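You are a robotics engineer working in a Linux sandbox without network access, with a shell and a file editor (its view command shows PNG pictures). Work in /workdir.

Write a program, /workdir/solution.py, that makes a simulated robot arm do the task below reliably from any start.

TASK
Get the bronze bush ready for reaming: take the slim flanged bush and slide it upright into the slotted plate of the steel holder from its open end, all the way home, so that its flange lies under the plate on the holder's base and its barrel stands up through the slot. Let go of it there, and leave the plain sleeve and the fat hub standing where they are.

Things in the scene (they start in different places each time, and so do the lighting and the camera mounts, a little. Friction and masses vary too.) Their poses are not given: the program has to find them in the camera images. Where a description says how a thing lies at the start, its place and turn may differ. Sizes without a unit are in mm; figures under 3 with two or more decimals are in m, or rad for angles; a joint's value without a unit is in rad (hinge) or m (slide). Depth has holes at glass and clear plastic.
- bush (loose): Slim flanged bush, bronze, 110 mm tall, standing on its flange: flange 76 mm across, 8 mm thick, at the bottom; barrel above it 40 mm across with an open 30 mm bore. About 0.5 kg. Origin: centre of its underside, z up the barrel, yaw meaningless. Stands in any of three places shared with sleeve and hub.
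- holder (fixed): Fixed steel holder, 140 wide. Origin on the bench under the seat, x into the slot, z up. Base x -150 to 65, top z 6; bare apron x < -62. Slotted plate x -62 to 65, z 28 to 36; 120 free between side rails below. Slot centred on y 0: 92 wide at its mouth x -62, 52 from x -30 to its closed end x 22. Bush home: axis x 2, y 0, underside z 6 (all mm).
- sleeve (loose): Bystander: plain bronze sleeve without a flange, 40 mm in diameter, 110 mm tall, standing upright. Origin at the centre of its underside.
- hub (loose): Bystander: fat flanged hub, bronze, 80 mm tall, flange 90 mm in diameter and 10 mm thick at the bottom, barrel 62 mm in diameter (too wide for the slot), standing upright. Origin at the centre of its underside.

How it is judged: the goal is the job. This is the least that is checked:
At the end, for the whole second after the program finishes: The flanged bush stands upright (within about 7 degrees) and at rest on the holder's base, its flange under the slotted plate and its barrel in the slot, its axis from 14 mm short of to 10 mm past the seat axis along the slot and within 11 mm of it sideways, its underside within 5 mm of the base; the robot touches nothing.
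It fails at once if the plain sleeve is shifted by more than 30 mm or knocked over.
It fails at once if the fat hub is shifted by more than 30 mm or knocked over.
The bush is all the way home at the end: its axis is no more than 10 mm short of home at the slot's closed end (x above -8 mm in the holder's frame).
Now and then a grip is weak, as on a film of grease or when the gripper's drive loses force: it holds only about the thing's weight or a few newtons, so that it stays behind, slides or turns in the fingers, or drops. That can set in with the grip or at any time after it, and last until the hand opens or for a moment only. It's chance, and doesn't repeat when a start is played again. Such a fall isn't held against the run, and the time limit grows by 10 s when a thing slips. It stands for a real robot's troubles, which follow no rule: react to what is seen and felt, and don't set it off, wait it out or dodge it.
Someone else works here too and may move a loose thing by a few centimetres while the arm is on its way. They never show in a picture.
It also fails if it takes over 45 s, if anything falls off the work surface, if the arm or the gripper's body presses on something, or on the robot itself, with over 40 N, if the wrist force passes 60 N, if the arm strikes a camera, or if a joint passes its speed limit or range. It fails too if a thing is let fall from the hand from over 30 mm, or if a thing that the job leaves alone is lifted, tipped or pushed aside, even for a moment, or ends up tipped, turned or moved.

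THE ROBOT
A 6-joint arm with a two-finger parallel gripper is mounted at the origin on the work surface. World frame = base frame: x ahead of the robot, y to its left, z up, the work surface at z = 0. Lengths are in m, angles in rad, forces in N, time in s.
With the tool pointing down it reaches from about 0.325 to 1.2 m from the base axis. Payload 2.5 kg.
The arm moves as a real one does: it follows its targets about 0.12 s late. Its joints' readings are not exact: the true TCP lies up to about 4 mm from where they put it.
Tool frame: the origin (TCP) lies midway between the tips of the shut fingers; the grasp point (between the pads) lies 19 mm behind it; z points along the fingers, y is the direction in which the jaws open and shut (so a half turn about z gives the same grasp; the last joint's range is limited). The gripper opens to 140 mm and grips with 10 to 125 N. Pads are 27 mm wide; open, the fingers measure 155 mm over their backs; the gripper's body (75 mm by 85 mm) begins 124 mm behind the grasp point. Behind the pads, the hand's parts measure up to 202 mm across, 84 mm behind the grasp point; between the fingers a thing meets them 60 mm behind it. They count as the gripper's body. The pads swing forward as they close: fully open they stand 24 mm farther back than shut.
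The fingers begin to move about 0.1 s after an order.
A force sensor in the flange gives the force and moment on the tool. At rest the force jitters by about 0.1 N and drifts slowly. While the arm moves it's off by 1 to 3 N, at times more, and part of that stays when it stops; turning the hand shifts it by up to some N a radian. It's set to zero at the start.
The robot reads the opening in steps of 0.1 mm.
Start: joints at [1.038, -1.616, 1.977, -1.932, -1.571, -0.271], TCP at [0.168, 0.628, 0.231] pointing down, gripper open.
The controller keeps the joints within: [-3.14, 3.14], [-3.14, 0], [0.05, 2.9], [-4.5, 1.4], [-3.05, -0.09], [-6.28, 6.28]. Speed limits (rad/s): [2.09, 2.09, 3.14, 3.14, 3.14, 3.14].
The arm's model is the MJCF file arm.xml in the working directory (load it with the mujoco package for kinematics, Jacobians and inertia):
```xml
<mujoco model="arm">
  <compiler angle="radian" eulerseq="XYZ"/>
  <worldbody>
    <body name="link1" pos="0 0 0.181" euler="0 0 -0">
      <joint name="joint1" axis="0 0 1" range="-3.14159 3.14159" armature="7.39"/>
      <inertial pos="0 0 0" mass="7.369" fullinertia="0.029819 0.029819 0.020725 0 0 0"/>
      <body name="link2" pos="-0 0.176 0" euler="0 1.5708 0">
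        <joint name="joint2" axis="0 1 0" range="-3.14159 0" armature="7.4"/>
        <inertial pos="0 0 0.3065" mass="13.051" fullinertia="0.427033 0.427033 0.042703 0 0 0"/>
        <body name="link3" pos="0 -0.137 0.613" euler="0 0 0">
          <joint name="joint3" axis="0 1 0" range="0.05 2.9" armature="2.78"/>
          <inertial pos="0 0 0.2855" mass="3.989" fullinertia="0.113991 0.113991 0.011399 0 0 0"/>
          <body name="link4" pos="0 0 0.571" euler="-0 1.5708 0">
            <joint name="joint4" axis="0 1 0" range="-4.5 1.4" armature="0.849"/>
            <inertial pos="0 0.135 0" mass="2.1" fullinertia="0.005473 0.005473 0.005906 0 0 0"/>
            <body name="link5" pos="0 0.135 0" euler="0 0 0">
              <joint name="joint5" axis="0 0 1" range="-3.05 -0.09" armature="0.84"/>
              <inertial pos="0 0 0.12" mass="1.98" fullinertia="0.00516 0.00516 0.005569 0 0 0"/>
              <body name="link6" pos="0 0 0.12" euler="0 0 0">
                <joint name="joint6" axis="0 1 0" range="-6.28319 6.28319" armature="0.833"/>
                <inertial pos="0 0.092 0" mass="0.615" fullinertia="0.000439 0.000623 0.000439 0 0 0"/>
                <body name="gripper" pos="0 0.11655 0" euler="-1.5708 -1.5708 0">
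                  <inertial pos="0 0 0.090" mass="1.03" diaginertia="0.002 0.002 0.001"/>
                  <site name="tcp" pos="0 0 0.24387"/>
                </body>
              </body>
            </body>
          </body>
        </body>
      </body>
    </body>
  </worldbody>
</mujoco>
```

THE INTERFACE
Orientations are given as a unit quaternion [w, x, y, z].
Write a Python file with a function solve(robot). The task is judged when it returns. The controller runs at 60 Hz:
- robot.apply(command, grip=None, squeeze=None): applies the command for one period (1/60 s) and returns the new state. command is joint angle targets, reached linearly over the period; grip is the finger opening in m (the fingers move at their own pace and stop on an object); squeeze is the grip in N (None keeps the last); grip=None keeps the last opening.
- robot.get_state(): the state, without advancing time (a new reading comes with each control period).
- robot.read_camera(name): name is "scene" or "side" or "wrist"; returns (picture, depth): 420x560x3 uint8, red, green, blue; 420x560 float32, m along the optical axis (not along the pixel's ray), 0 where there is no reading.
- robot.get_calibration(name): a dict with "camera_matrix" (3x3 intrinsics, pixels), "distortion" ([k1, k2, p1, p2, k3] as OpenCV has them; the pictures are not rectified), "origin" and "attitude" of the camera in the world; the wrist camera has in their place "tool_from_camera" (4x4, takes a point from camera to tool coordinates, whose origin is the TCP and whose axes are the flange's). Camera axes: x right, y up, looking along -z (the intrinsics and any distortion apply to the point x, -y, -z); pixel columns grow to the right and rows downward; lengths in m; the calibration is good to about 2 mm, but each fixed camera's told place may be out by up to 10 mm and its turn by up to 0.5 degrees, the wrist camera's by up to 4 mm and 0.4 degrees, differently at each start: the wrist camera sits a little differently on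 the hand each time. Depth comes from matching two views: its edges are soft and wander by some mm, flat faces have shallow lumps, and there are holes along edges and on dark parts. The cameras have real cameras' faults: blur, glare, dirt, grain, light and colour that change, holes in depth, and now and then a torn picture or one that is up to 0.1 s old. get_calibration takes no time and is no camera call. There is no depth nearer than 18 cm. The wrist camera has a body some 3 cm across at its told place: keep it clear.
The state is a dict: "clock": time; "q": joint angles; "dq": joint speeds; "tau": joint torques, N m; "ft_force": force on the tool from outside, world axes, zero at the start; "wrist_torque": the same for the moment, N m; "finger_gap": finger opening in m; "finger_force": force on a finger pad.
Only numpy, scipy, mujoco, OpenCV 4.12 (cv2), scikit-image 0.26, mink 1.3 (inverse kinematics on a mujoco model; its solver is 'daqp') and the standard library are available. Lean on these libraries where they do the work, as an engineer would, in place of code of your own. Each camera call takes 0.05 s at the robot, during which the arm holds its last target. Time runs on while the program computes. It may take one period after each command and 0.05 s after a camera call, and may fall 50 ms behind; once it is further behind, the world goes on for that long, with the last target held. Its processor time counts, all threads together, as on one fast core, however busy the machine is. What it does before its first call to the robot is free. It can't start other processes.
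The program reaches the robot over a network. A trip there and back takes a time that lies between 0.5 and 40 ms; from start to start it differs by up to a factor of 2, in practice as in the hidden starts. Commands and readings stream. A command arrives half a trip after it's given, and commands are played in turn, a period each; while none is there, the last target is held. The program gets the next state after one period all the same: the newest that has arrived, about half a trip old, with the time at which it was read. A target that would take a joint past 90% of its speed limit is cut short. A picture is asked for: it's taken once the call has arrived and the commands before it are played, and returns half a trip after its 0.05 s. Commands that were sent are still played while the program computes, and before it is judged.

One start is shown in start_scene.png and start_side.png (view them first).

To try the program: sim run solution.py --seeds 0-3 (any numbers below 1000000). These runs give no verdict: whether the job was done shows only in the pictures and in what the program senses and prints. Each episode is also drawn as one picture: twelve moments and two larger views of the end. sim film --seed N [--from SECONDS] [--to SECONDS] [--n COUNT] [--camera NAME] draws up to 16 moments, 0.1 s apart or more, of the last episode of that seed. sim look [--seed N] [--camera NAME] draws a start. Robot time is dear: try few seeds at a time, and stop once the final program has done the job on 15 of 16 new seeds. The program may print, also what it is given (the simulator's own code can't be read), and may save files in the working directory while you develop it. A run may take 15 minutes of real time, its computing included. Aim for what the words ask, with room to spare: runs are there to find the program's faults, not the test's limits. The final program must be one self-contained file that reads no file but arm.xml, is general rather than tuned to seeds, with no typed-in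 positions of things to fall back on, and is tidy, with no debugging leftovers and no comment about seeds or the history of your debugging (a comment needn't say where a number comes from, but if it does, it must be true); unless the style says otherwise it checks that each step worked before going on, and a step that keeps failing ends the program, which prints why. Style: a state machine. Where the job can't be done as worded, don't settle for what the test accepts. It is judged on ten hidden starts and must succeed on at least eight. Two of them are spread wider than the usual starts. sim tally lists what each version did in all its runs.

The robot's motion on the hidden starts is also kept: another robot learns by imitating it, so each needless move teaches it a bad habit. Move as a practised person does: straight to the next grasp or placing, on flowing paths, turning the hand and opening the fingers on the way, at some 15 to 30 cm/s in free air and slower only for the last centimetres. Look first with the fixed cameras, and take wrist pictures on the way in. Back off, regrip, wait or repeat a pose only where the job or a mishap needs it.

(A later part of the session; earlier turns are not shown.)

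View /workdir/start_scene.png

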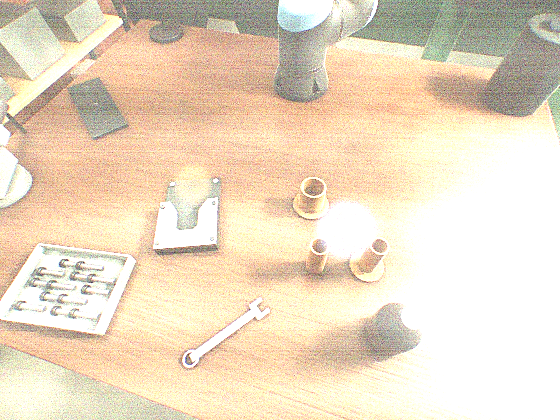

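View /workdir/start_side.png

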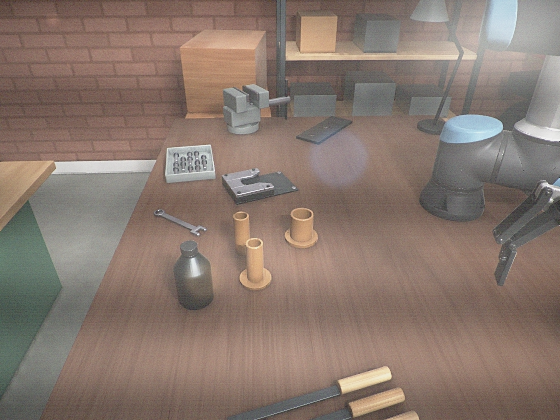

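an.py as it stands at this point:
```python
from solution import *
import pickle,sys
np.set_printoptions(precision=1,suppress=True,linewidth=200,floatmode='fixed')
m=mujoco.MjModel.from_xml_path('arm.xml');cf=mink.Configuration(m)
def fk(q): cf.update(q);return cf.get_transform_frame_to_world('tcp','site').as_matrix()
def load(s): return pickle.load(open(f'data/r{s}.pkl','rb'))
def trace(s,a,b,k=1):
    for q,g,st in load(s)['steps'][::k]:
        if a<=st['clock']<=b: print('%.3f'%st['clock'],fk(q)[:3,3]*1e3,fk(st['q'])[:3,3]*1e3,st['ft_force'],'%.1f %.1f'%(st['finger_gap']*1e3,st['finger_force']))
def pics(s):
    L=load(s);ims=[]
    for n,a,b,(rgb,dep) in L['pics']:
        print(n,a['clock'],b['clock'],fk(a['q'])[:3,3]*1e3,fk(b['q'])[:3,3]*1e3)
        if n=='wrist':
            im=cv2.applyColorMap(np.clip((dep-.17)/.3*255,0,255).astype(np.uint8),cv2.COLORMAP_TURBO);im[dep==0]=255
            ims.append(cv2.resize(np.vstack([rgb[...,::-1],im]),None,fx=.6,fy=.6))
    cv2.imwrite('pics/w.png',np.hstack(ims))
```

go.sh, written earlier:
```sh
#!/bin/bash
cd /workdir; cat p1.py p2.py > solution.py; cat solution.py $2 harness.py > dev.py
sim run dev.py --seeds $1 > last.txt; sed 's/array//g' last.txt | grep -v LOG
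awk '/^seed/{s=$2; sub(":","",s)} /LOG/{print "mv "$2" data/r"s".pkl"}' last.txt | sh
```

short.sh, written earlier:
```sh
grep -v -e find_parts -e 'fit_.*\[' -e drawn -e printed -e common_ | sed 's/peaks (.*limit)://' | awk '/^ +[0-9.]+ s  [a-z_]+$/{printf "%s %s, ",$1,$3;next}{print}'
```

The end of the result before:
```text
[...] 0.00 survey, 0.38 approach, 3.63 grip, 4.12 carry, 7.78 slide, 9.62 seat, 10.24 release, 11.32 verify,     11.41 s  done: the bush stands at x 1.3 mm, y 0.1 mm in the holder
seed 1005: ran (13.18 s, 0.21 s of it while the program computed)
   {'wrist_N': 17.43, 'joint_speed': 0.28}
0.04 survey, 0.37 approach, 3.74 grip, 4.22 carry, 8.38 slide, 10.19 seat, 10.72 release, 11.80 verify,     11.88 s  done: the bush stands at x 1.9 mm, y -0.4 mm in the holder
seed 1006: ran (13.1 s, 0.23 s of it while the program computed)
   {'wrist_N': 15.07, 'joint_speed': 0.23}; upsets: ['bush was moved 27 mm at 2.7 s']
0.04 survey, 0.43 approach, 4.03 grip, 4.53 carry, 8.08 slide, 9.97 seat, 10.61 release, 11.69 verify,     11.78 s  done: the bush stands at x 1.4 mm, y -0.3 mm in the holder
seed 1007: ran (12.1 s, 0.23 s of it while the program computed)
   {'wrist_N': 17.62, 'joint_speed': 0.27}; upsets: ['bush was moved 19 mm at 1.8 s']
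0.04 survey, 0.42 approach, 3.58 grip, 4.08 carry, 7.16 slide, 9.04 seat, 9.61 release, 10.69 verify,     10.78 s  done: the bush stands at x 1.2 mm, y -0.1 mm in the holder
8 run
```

```bash
cd /workdir; md5sum solution.py; sim run solution.py --seeds 1008-1015 | tee f2.txt | bash short.sh
python - <<'E'
import cv2,re,numpy as np
fs=re.findall(r'picture: (\S+)',open('f1.txt').read()+open('f2.txt').read())
ims=[cv2.resize(cv2.imread(f)[675:],None,fx=.5,fy=.5,interpolation=cv2.INTER_AREA) for f in fs];print(len(ims));ims+=[ims[0]*0]*2
cv2.imwrite('pics/ends.png',np.vstack([np.hstack(ims[i:i+3]) for i in range(0,18,3)]))
E
cp $(sim film --seed 1001 --from 3.8 --to 9.3 --n 12 --camera scene | grep -o '/workdir.*png') pics/c.png; sim tally | tail -8
```

View /workdir/pics/ends.png

View /workdir/pics/c.png

```text
3440069d2023c98e252b85d60935a1ed  solution.py
seed 1008: ran (13.35 s, 0.21 s of it while the program computed)
   {'wrist_N': 6.76, 'joint_speed': 0.27}; upsets: ['bush was moved 19 mm at 2.2 s']
0.05 survey, 0.37 approach, 3.75 grip, 4.22 carry, 8.40 slide, 10.24 seat, 10.90 release, 11.97 verify,     12.04 s  done: the bush stands at x 1.7 mm, y -0.3 mm in the holder
seed 1009: ran (12.02 s, 0.25 s of it while the program computed)
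   {'wrist_N': 12.59, 'joint_speed': 0.26}; upsets: ['bush was moved 32 mm at 2.8 s']
0.05 survey, 0.44 approach, 4.34 grip, 4.86 carry, 7.38 slide, 8.89 seat, 9.52 release, 10.60 verify,     10.70 s  done: the bush stands at x 1.8 mm, y -0.9 mm in the holder
seed 1010: ran (16.93 s, 0.29 s of it while the program computed)
   {'wrist_N': 16.78, 'joint_speed': 0.28}
0.05 survey, 0.42 approach, 3.95 grip, 4.44 carry,      6.25 s  problem: the bush is felt to slip
6.25 set_down, 7.55 regrip, 8.15 grip, 8.55 carry,     10.32 s  problem: the bush met something on the way
10.32 set_down, 10.60 regrip, 11.28 grip, 11.68 slide, 13.85 seat, 14.45 release, 15.53 verify,     15.62 s  done: the bush stands at x 1.2 mm, y 1.6 mm in the holder
seed 1011: ran (12.63 s, 0.24 s of it while the program computed)
   {'wrist_N': 17.17, 'joint_speed': 0.24}; upsets: ['bush was moved 32 mm at 2.9 s']
0.04 survey, 0.42 approach, 4.32 grip, 4.81 carry, 8.02 slide, 9.54 seat, 10.14 release, 11.22 verify,     11.32 s  done: the bush stands at x 1.5 mm, y -0.5 mm in the holder
seed 1012: ran (13.35 s, 0.16 s of it while the program computed)
   {'wrist_N': 13.94, 'joint_speed': 0.32}
0.03 survey, 0.41 approach, 3.77 grip, 4.28 carry, 8.41 slide, 10.24 seat, 10.83 release, 11.93 verify,     12.03 s  done: the bush stands at x 1.1 mm, y 0.5 mm in the holder
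seed 1013: ran (13.03 s, 0.22 s of it while the program computed)
   {'wrist_N': 12.9, 'joint_speed': 0.26}; upsets: ['bush was moved 30 mm at 2.8 s']
0.06 survey, 0.38 approach, 4.19 grip, 4.67 carry, 8.24 slide, 10.05 seat, 10.57 release, 11.64 verify,     11.72 s  done: the bush stands at x 2.2 mm, y 1.1 mm in the holder
seed 1014: ran (13.18 s, 0.21 s of it while the program computed)
   {'wrist_N': 9.58, 'joint_speed': 0.31}
0.05 survey, 0.37 approach, 4.13 grip, 4.62 carry,      6.60 s  problem: the bush met something on the way
6.60 set_down, 6.88 regrip, 7.57 grip, 7.94 slide, 10.18 seat, 10.72 release, 11.80 verify,     11.88 s  done: the bush stands at x 1.2 mm, y 0.4 mm in the holder
seed 1015: ran (12.58 s, 0.16 s of it while the program computed)
   {'wrist_N': 18.38, 'joint_speed': 0.23}; upsets: ['bush was moved 29 mm at 2.5 s']
0.00 survey, 0.32 approach, 3.92 grip, 4.39 carry, 7.76 slide, 9.61 seat, 10.13 release, 11.20 verify,     11.28 s  done: the bush stands at x 1.2 mm, y -0.4 mm in the holder
8 run
16
version 12, dev.py: 1 runs, on seeds 25; peak wrist force 14 N, highest fall 10 mm, largest shift of a thing to be left alone 0 mm
version 13, dev.py: 1 runs, on seeds 25; peak wrist force 14 N, highest fall 4 mm, largest shift of a thing to be left alone 0 mm
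version 14, dev.py: 1 runs, on seeds 26; peak wrist force 17 N, highest fall 4 mm, largest shift of a thing to be left alone 0 mm
version 15, dev.py: 1 runs, on seeds 27; peak wrist force 16 N, highest fall 6 mm, largest shift of a thing to be left alone 0 mm
version 16, dev.py: 2 runs, on seeds 5-6; peak wrist force 8 N, highest fall 96 mm, largest shift of a thing to be left alone 0 mm
version 17, dev.py: 1 runs, on seeds 28; peak wrist force 10 N, highest fall 4 mm, largest shift of a thing to be left alone 0 mm
version 18, dev.py: 1 runs, on seeds 29; peak wrist force 13 N, highest fall 2 mm, largest shift of a thing to be left alone 0 mm
version 19, solution.py as it stands: 16 runs, on seeds 1000-1015; peak wrist force 18 N, highest fall 0 mm, largest shift of a thing to be left alone 0 mm
```

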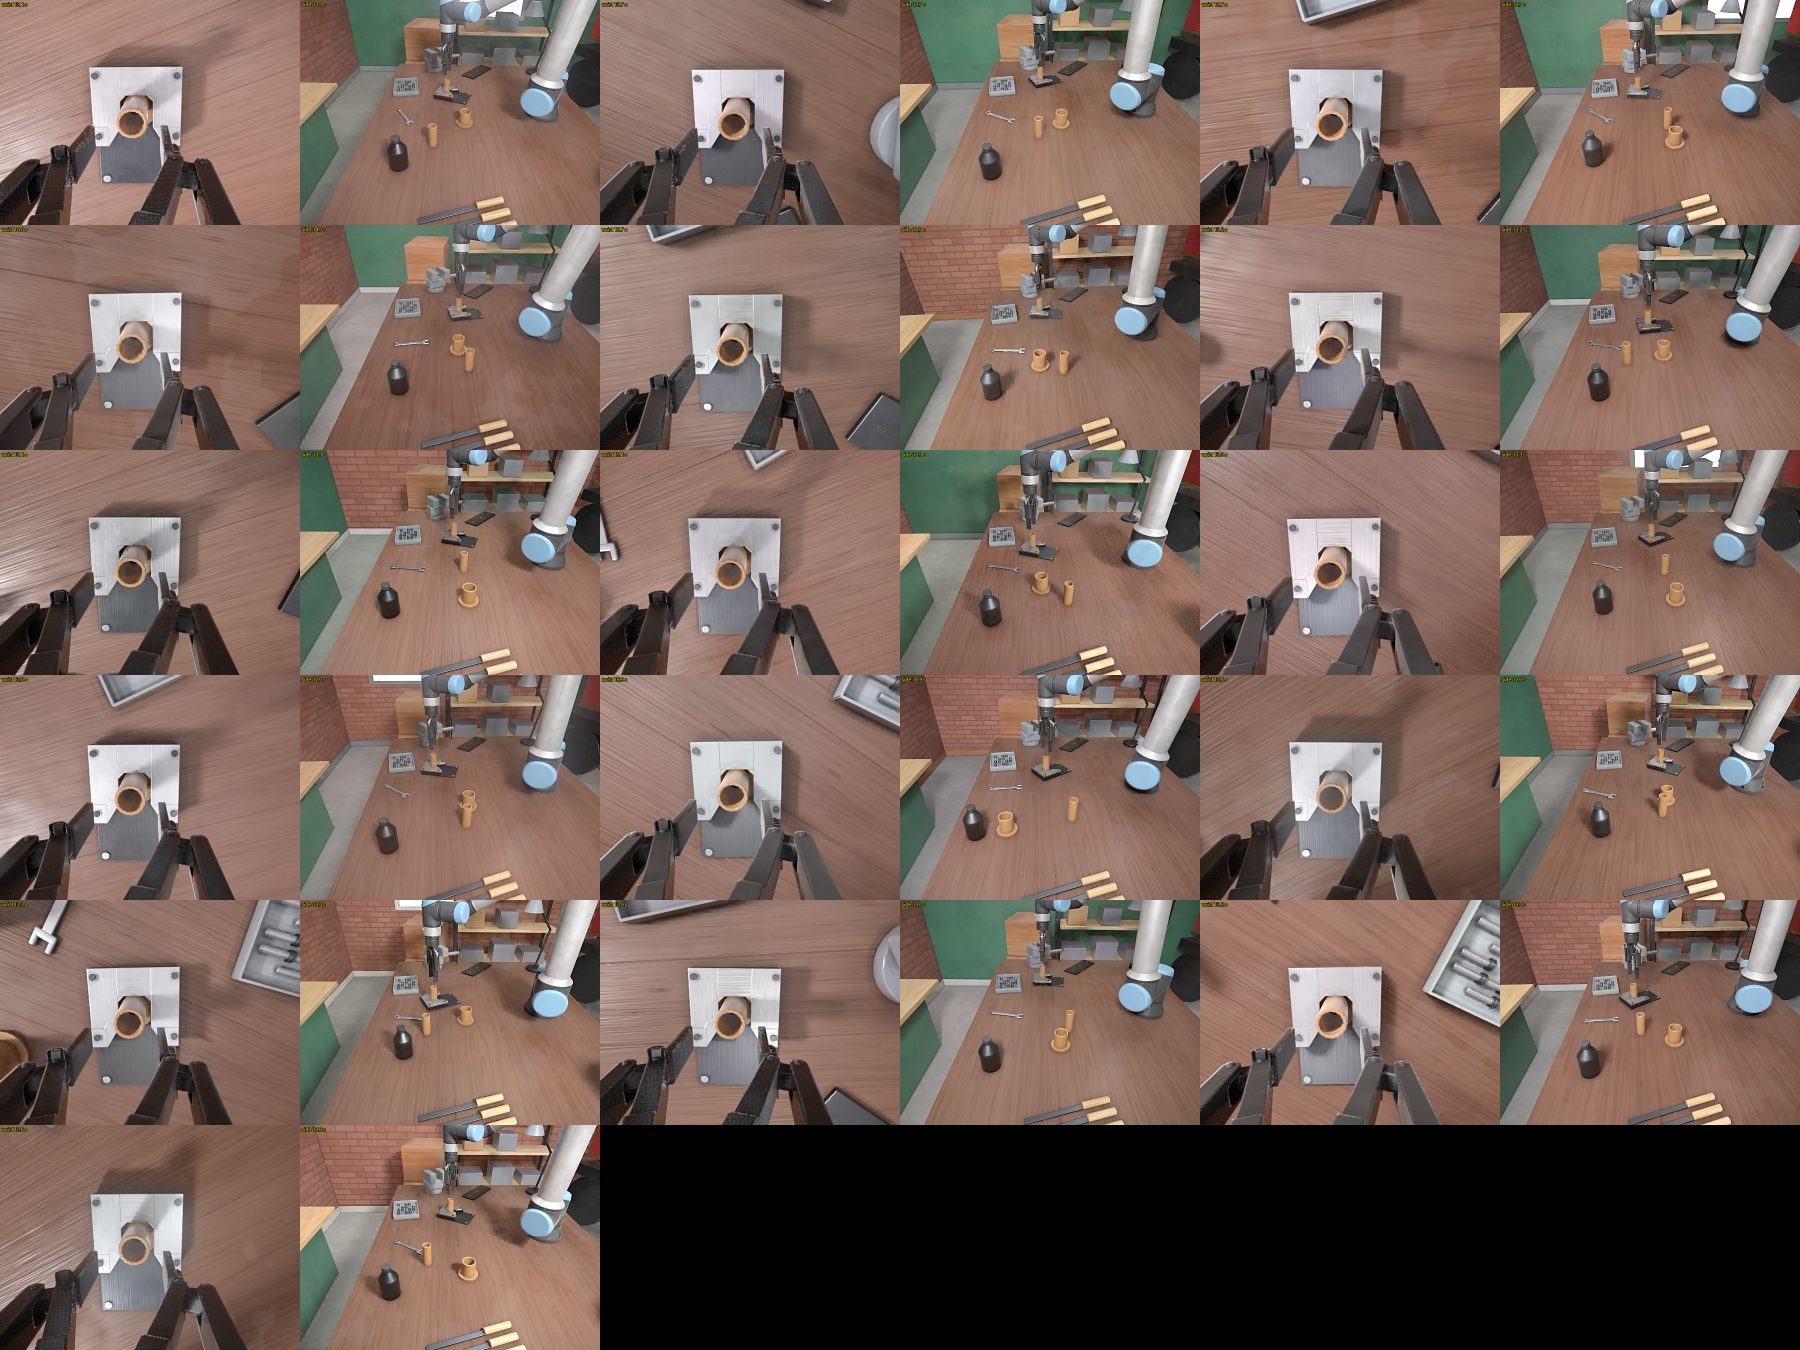

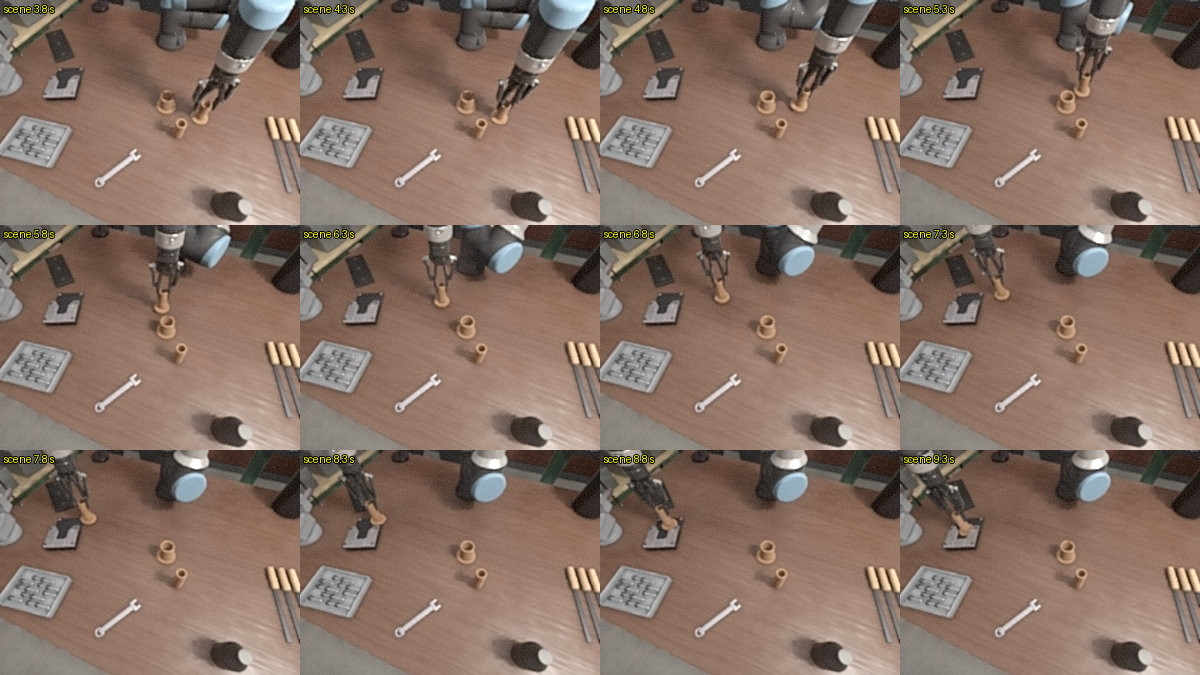

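```bash
cd /workdir; cp $(sim film --seed 1014 --from 5.9 --to 7.0 --n 12 --camera wrist | grep -o '/workdir.*png') pics/a.png; cp $(sim film --seed 1010 --from 9.6 --to 10.7 --n 12 --camera wrist | grep -o '/workdir.*png') pics/b.png
```

View /workdir/pics/a.png

View /workdir/pics/b.png

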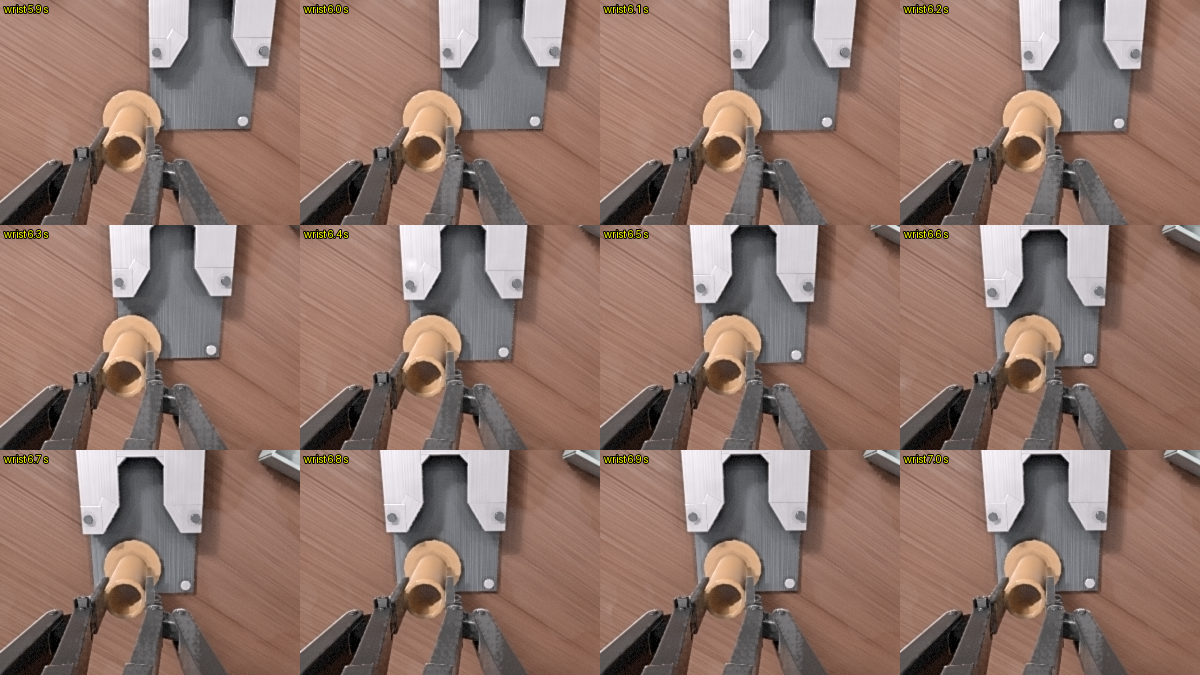

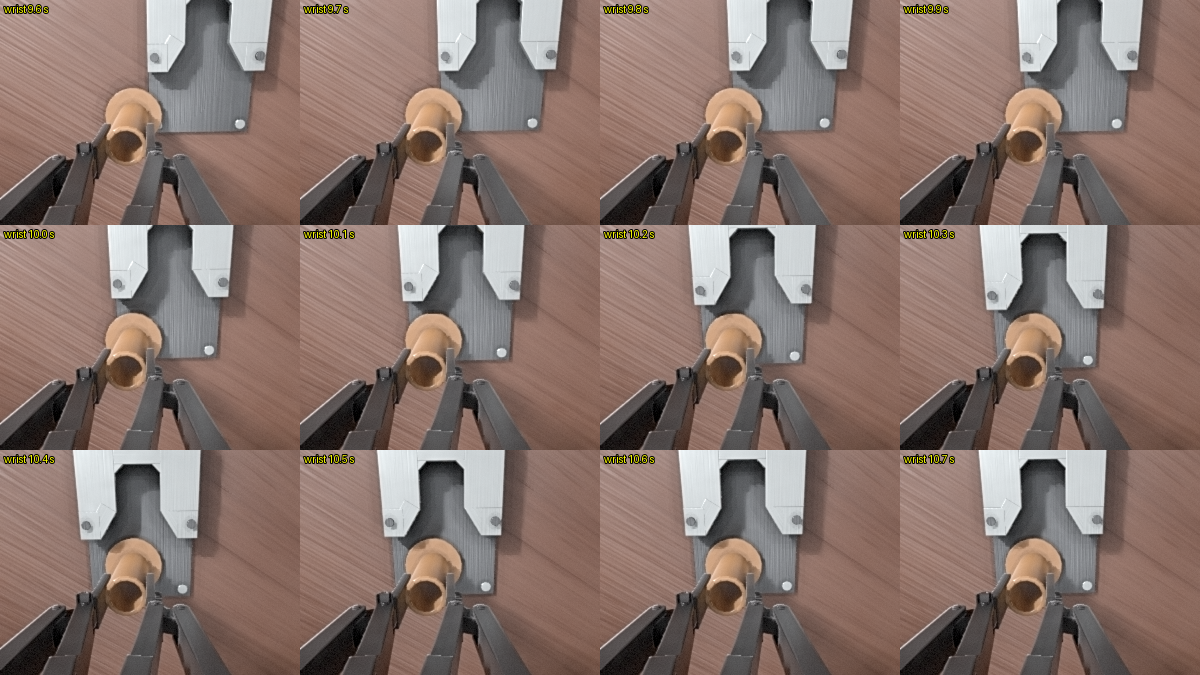

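```bash
cd /workdir; ./go.sh 1014 verbose.py | tail -n +3; python -c "
from an import *
trace(1014,6.1,6.9,2)
L=load(1014);c=Camera(L['cal']['wrist'],1)
for n,a,b,(rgb,dep) in L['pics']:
  if n=='wrist' and 6<b['clock']<7.3:
    v=c.view(c.unproject(dep),fk(b['q']),.04);P=v.points;P=P[(P[:,2]<.025)&(P[:,2]>.004)&(norm(P[:,:2]-fk(b['q'])[:2,3])>.05)&(into(fk(b['q']),P)[:,0]<.02)];print(np.percentile(P[:,2],[50,90,97,99.5])*1e3)
"
```

```text
  printed:
     0.04 s  survey
                find_parts {'hub': [457.9, 282.4], 'bush': [479.5, 42.7], 'sleeve': [610.1, 212.9]}
                find_parts {'hub': [451.0, 282.6], 'bush': [474.6, 41.7], 'sleeve': [603.9, 213.3]}
                common_offset [6.2, -0.3]
                fit_holder [644.6, -91.4, 587.6]
     0.38 s  approach
                find_parts {'bush': [478.1, 39.7]}
                fit_bush [477.7, 39.1, -0.0, 0.8, -7.8]
                find_parts {'bush': [477.9, 40.1]}
                fit_bush [477.1, 40.0, -0.1, 3.3, -5.4]
     4.14 s  grip
                find_parts {'hub': [457.5, 282.6], 'bush': [480.3, 43.6], 'sleeve': [609.6, 213.4]}
                find_parts {'hub': [458.0, 282.0], 'bush': [479.4, 42.5], 'sleeve': [610.2, 213.1]}
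                common_offset [-1.4, -2.4]
                fit_bush [477.9, 37.7, 0.1, -2.3, 0.1]
     4.62 s  carry
     6.93 s  slide
                fit_holder [644.9, -92.6, 598.7]
                fit_bush [566.6, -143.2, 10.9, 2.7, 2.2]
     8.38 s  seat
                fit_holder [641.9, -94.3, 604.1]
                fit_bush [642.5, -93.1, 8.5, -4.5, 11.4]
     8.92 s  release
     9.98 s  verify
                fit_holder [641.7, -94.1, 602.2]
                find_parts {'bush': [643.9, -92.1]}
                fit_bush [641.9, -92.4, 6.1, 3.9, 5.1]
    10.06 s  done: the bush stands at x 1.1 mm, y 1.4 mm in the holder
seed 1014 drawn, picture: /workdir/pics/film_63_1014.png
1 run
6.100 [ 503.4 -114.7   86.1] [ 493.3 -103.6   85.7] [-2.2 -1.6 -5.6] 38.0 44.9
6.133 [ 506.0 -117.3   86.1] [ 495.7 -106.4   85.7] [-2.0 -1.3 -4.8] 38.0 44.9
6.167 [ 508.6 -119.8   86.1] [ 498.1 -109.1   85.7] [-1.3 -1.2 -4.2] 38.0 44.9
6.200 [ 511.3 -122.3   86.0] [ 500.6 -111.8   85.7] [-2.0 -2.1 -5.8] 38.0 44.9
6.233 [ 514.1 -124.8   85.9] [ 503.2 -114.4   85.7] [-3.4 -1.8 -5.9] 38.0 44.9
6.267 [ 516.8 -127.2   85.7] [ 505.8 -117.0   85.7] [-2.8 -2.1 -4.6] 38.0 44.9
6.300 [ 519.6 -129.5   85.4] [ 508.4 -119.5   85.6] [-2.3 -2.8 -6.2] 38.0 44.9
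6.333 [ 522.5 -131.8   84.9] [ 511.1 -122.0   85.6] [-3.5 -1.7 -5.4] 38.0 44.9
6.367 [ 525.4 -134.0   84.4] [ 513.8 -124.5   85.4] [-4.1 -1.2 -4.2] 38.0 44.9
6.400 [ 528.3 -136.1   83.9] [ 516.6 -126.9   85.2] [-4.7 -1.4 -5.5] 38.0 44.9
6.433 [ 531.3 -138.1   83.3] [ 519.4 -129.2   84.9] [-3.9 -2.3 -5.3] 38.0 44.9
6.467 [ 534.4 -140.0   82.7] [ 522.3 -131.4   84.5] [-4.7 -1.4 -5.4] 38.0 44.9
6.500 [ 537.6 -141.7   82.1] [ 525.2 -133.6   84.0] [-3.5 -2.3 -4.8] 38.0 44.9
6.533 [ 540.8 -143.3   81.4] [ 528.1 -135.7   83.4] [-2.7 -1.9 -4.6] 38.0 44.9
6.567 [ 544.1 -144.7   80.9] [ 531.1 -137.7   82.9] [-3.2 -1.4 -4.5] 38.0 44.9
6.600 [ 547.6 -145.8   80.3] [ 534.2 -139.5   82.3] [-3.0 -3.0 -4.4] 38.0 44.9
6.633 [ 551.1 -146.5   79.9] [ 537.4 -141.2   81.7] [-2.8 -2.5 -4.5] 38.0 44.9
6.667 [ 554.7 -146.7   79.5] [ 540.6 -142.7   81.1] [-3.8 -2.4 -5.7] 38.0 44.9
6.700 [ 558.2 -146.2   79.3] [ 544.0 -144.0   80.5] [-3.5 -2.9 -4.6] 38.0 44.9
6.733 [ 561.5 -145.1   79.1] [ 547.4 -145.0   80.1] [-3.3 -2.8 -4.8] 38.0 44.9
6.767 [ 564.3 -143.6   79.1] [ 550.9 -145.5   79.6] [-2.7 -1.9 -4.2] 38.0 44.9
6.800 [ 566.9 -141.9   79.1] [ 554.3 -145.5   79.3] [-4.0 -2.7 -4.6] 38.0 44.9
6.833 [ 569.4 -140.3   79.1] [ 557.6 -145.0   79.1] [-4.5 -3.3 -4.8] 38.0 44.9
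6.867 [ 571.9 -138.6   79.1] [ 560.7 -144.1   78.9] [-3.0 -4.1 -4.9] 38.0 44.9
6.900 [ 574.4 -136.9   79.1] [ 563.6 -142.9   78.8] [-2.7 -2.5 -4.3] 38.0 44.9
[ 6.1  7.3  9.0 10.4]
```

```bash
cd /workdir; cp $(sim film --seed 1014 --from 5.9 --to 7.0 --n 12 --camera wrist | grep -o '/workdir.*png') pics/a2.png;  cp $(sim film --seed 1010 --from 8.6 --to 9.7 --n 12 --camera wrist | grep -o '/workdir.*png') pics/b0.png
python - <<'E'
import cv2,numpy as np
rows=[]
for f,ks in(('a',(0,4,6,7,9)),('a2',(0,4,6,7,9)),('b0',(0,2,4,7,10)),('b',(0,4,6,7,9))):
    im=cv2.imread(f'pics/{f}.png');r=[];o=[]
    for k in range(12):
        t=im[k//4*225:k//4*225+225,k%4*300:k%4*300+300][80:180,90:175]
        if k in ks:
            t=cv2.resize(t,None,fx=3.5,fy=3.5,interpolation=cv2.INTER_CUBIC);t[::35]=(0,255,0);r.append(t)
    rows.append(np.hstack(r))
cv2.imwrite('pics/w.png',np.vstack(rows))
E
```

View /workdir/pics/w.png

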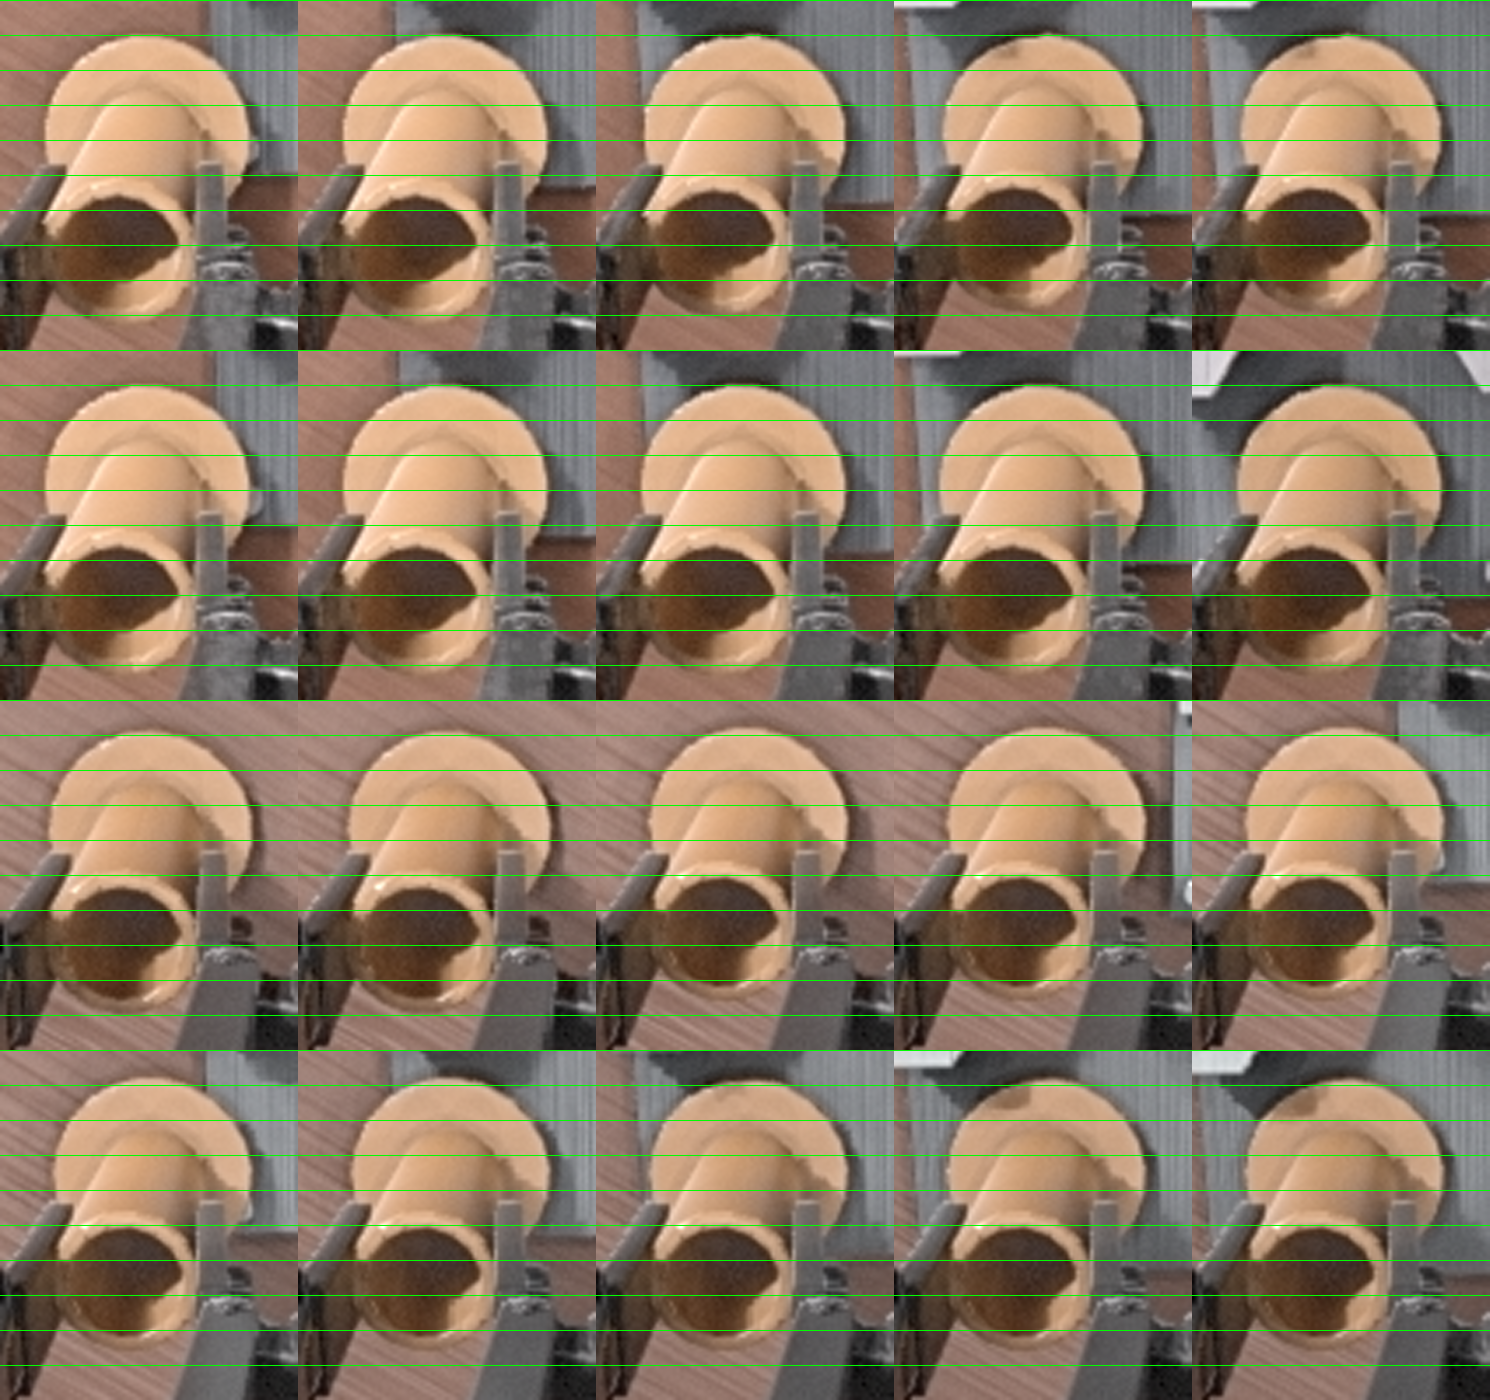

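```bash
cd /workdir; md5sum solution.py; mkdir -p dev; mv p1.py p2.py t[1-4].py v2.py viz.py an.py cap.py ed.py harness.py inj*.* verbose.py dev.py *.sh *.txt data dev/; grep -c moved dev/f1.txt dev/f2.txt; sim tally | grep 'as it stands'; ls
```

```text
3440069d2023c98e252b85d60935a1ed  solution.py
dev/f1.txt:6
dev/f2.txt:5
version 19, solution.py as it stands: 16 runs, on seeds 1000-1015; peak wrist force 18 N, highest fall 0 mm, largest shift of a thing to be left alone 0 mm
arm.xml
dev
pics
solution.py
start_scene.png
start_side.png
mv: cannot stat 'inj0.txt': No such file or directory
mv: cannot stat 'inj1.txt': No such file or directory
mv: cannot stat 'inj2.txt': No such file or directory
mv: cannot stat 'inj3.txt': No such file or directory
mv: cannot stat 'inj4.txt': No such file or directory
mv: cannot stat 'inj5.txt': No such file or directory
mv: cannot stat 'inj6.txt': No such file or directory
mv: cannot stat 'inj7.txt': No such file or directory
mv: cannot stat 'inj8.txt': No such file or directory
```

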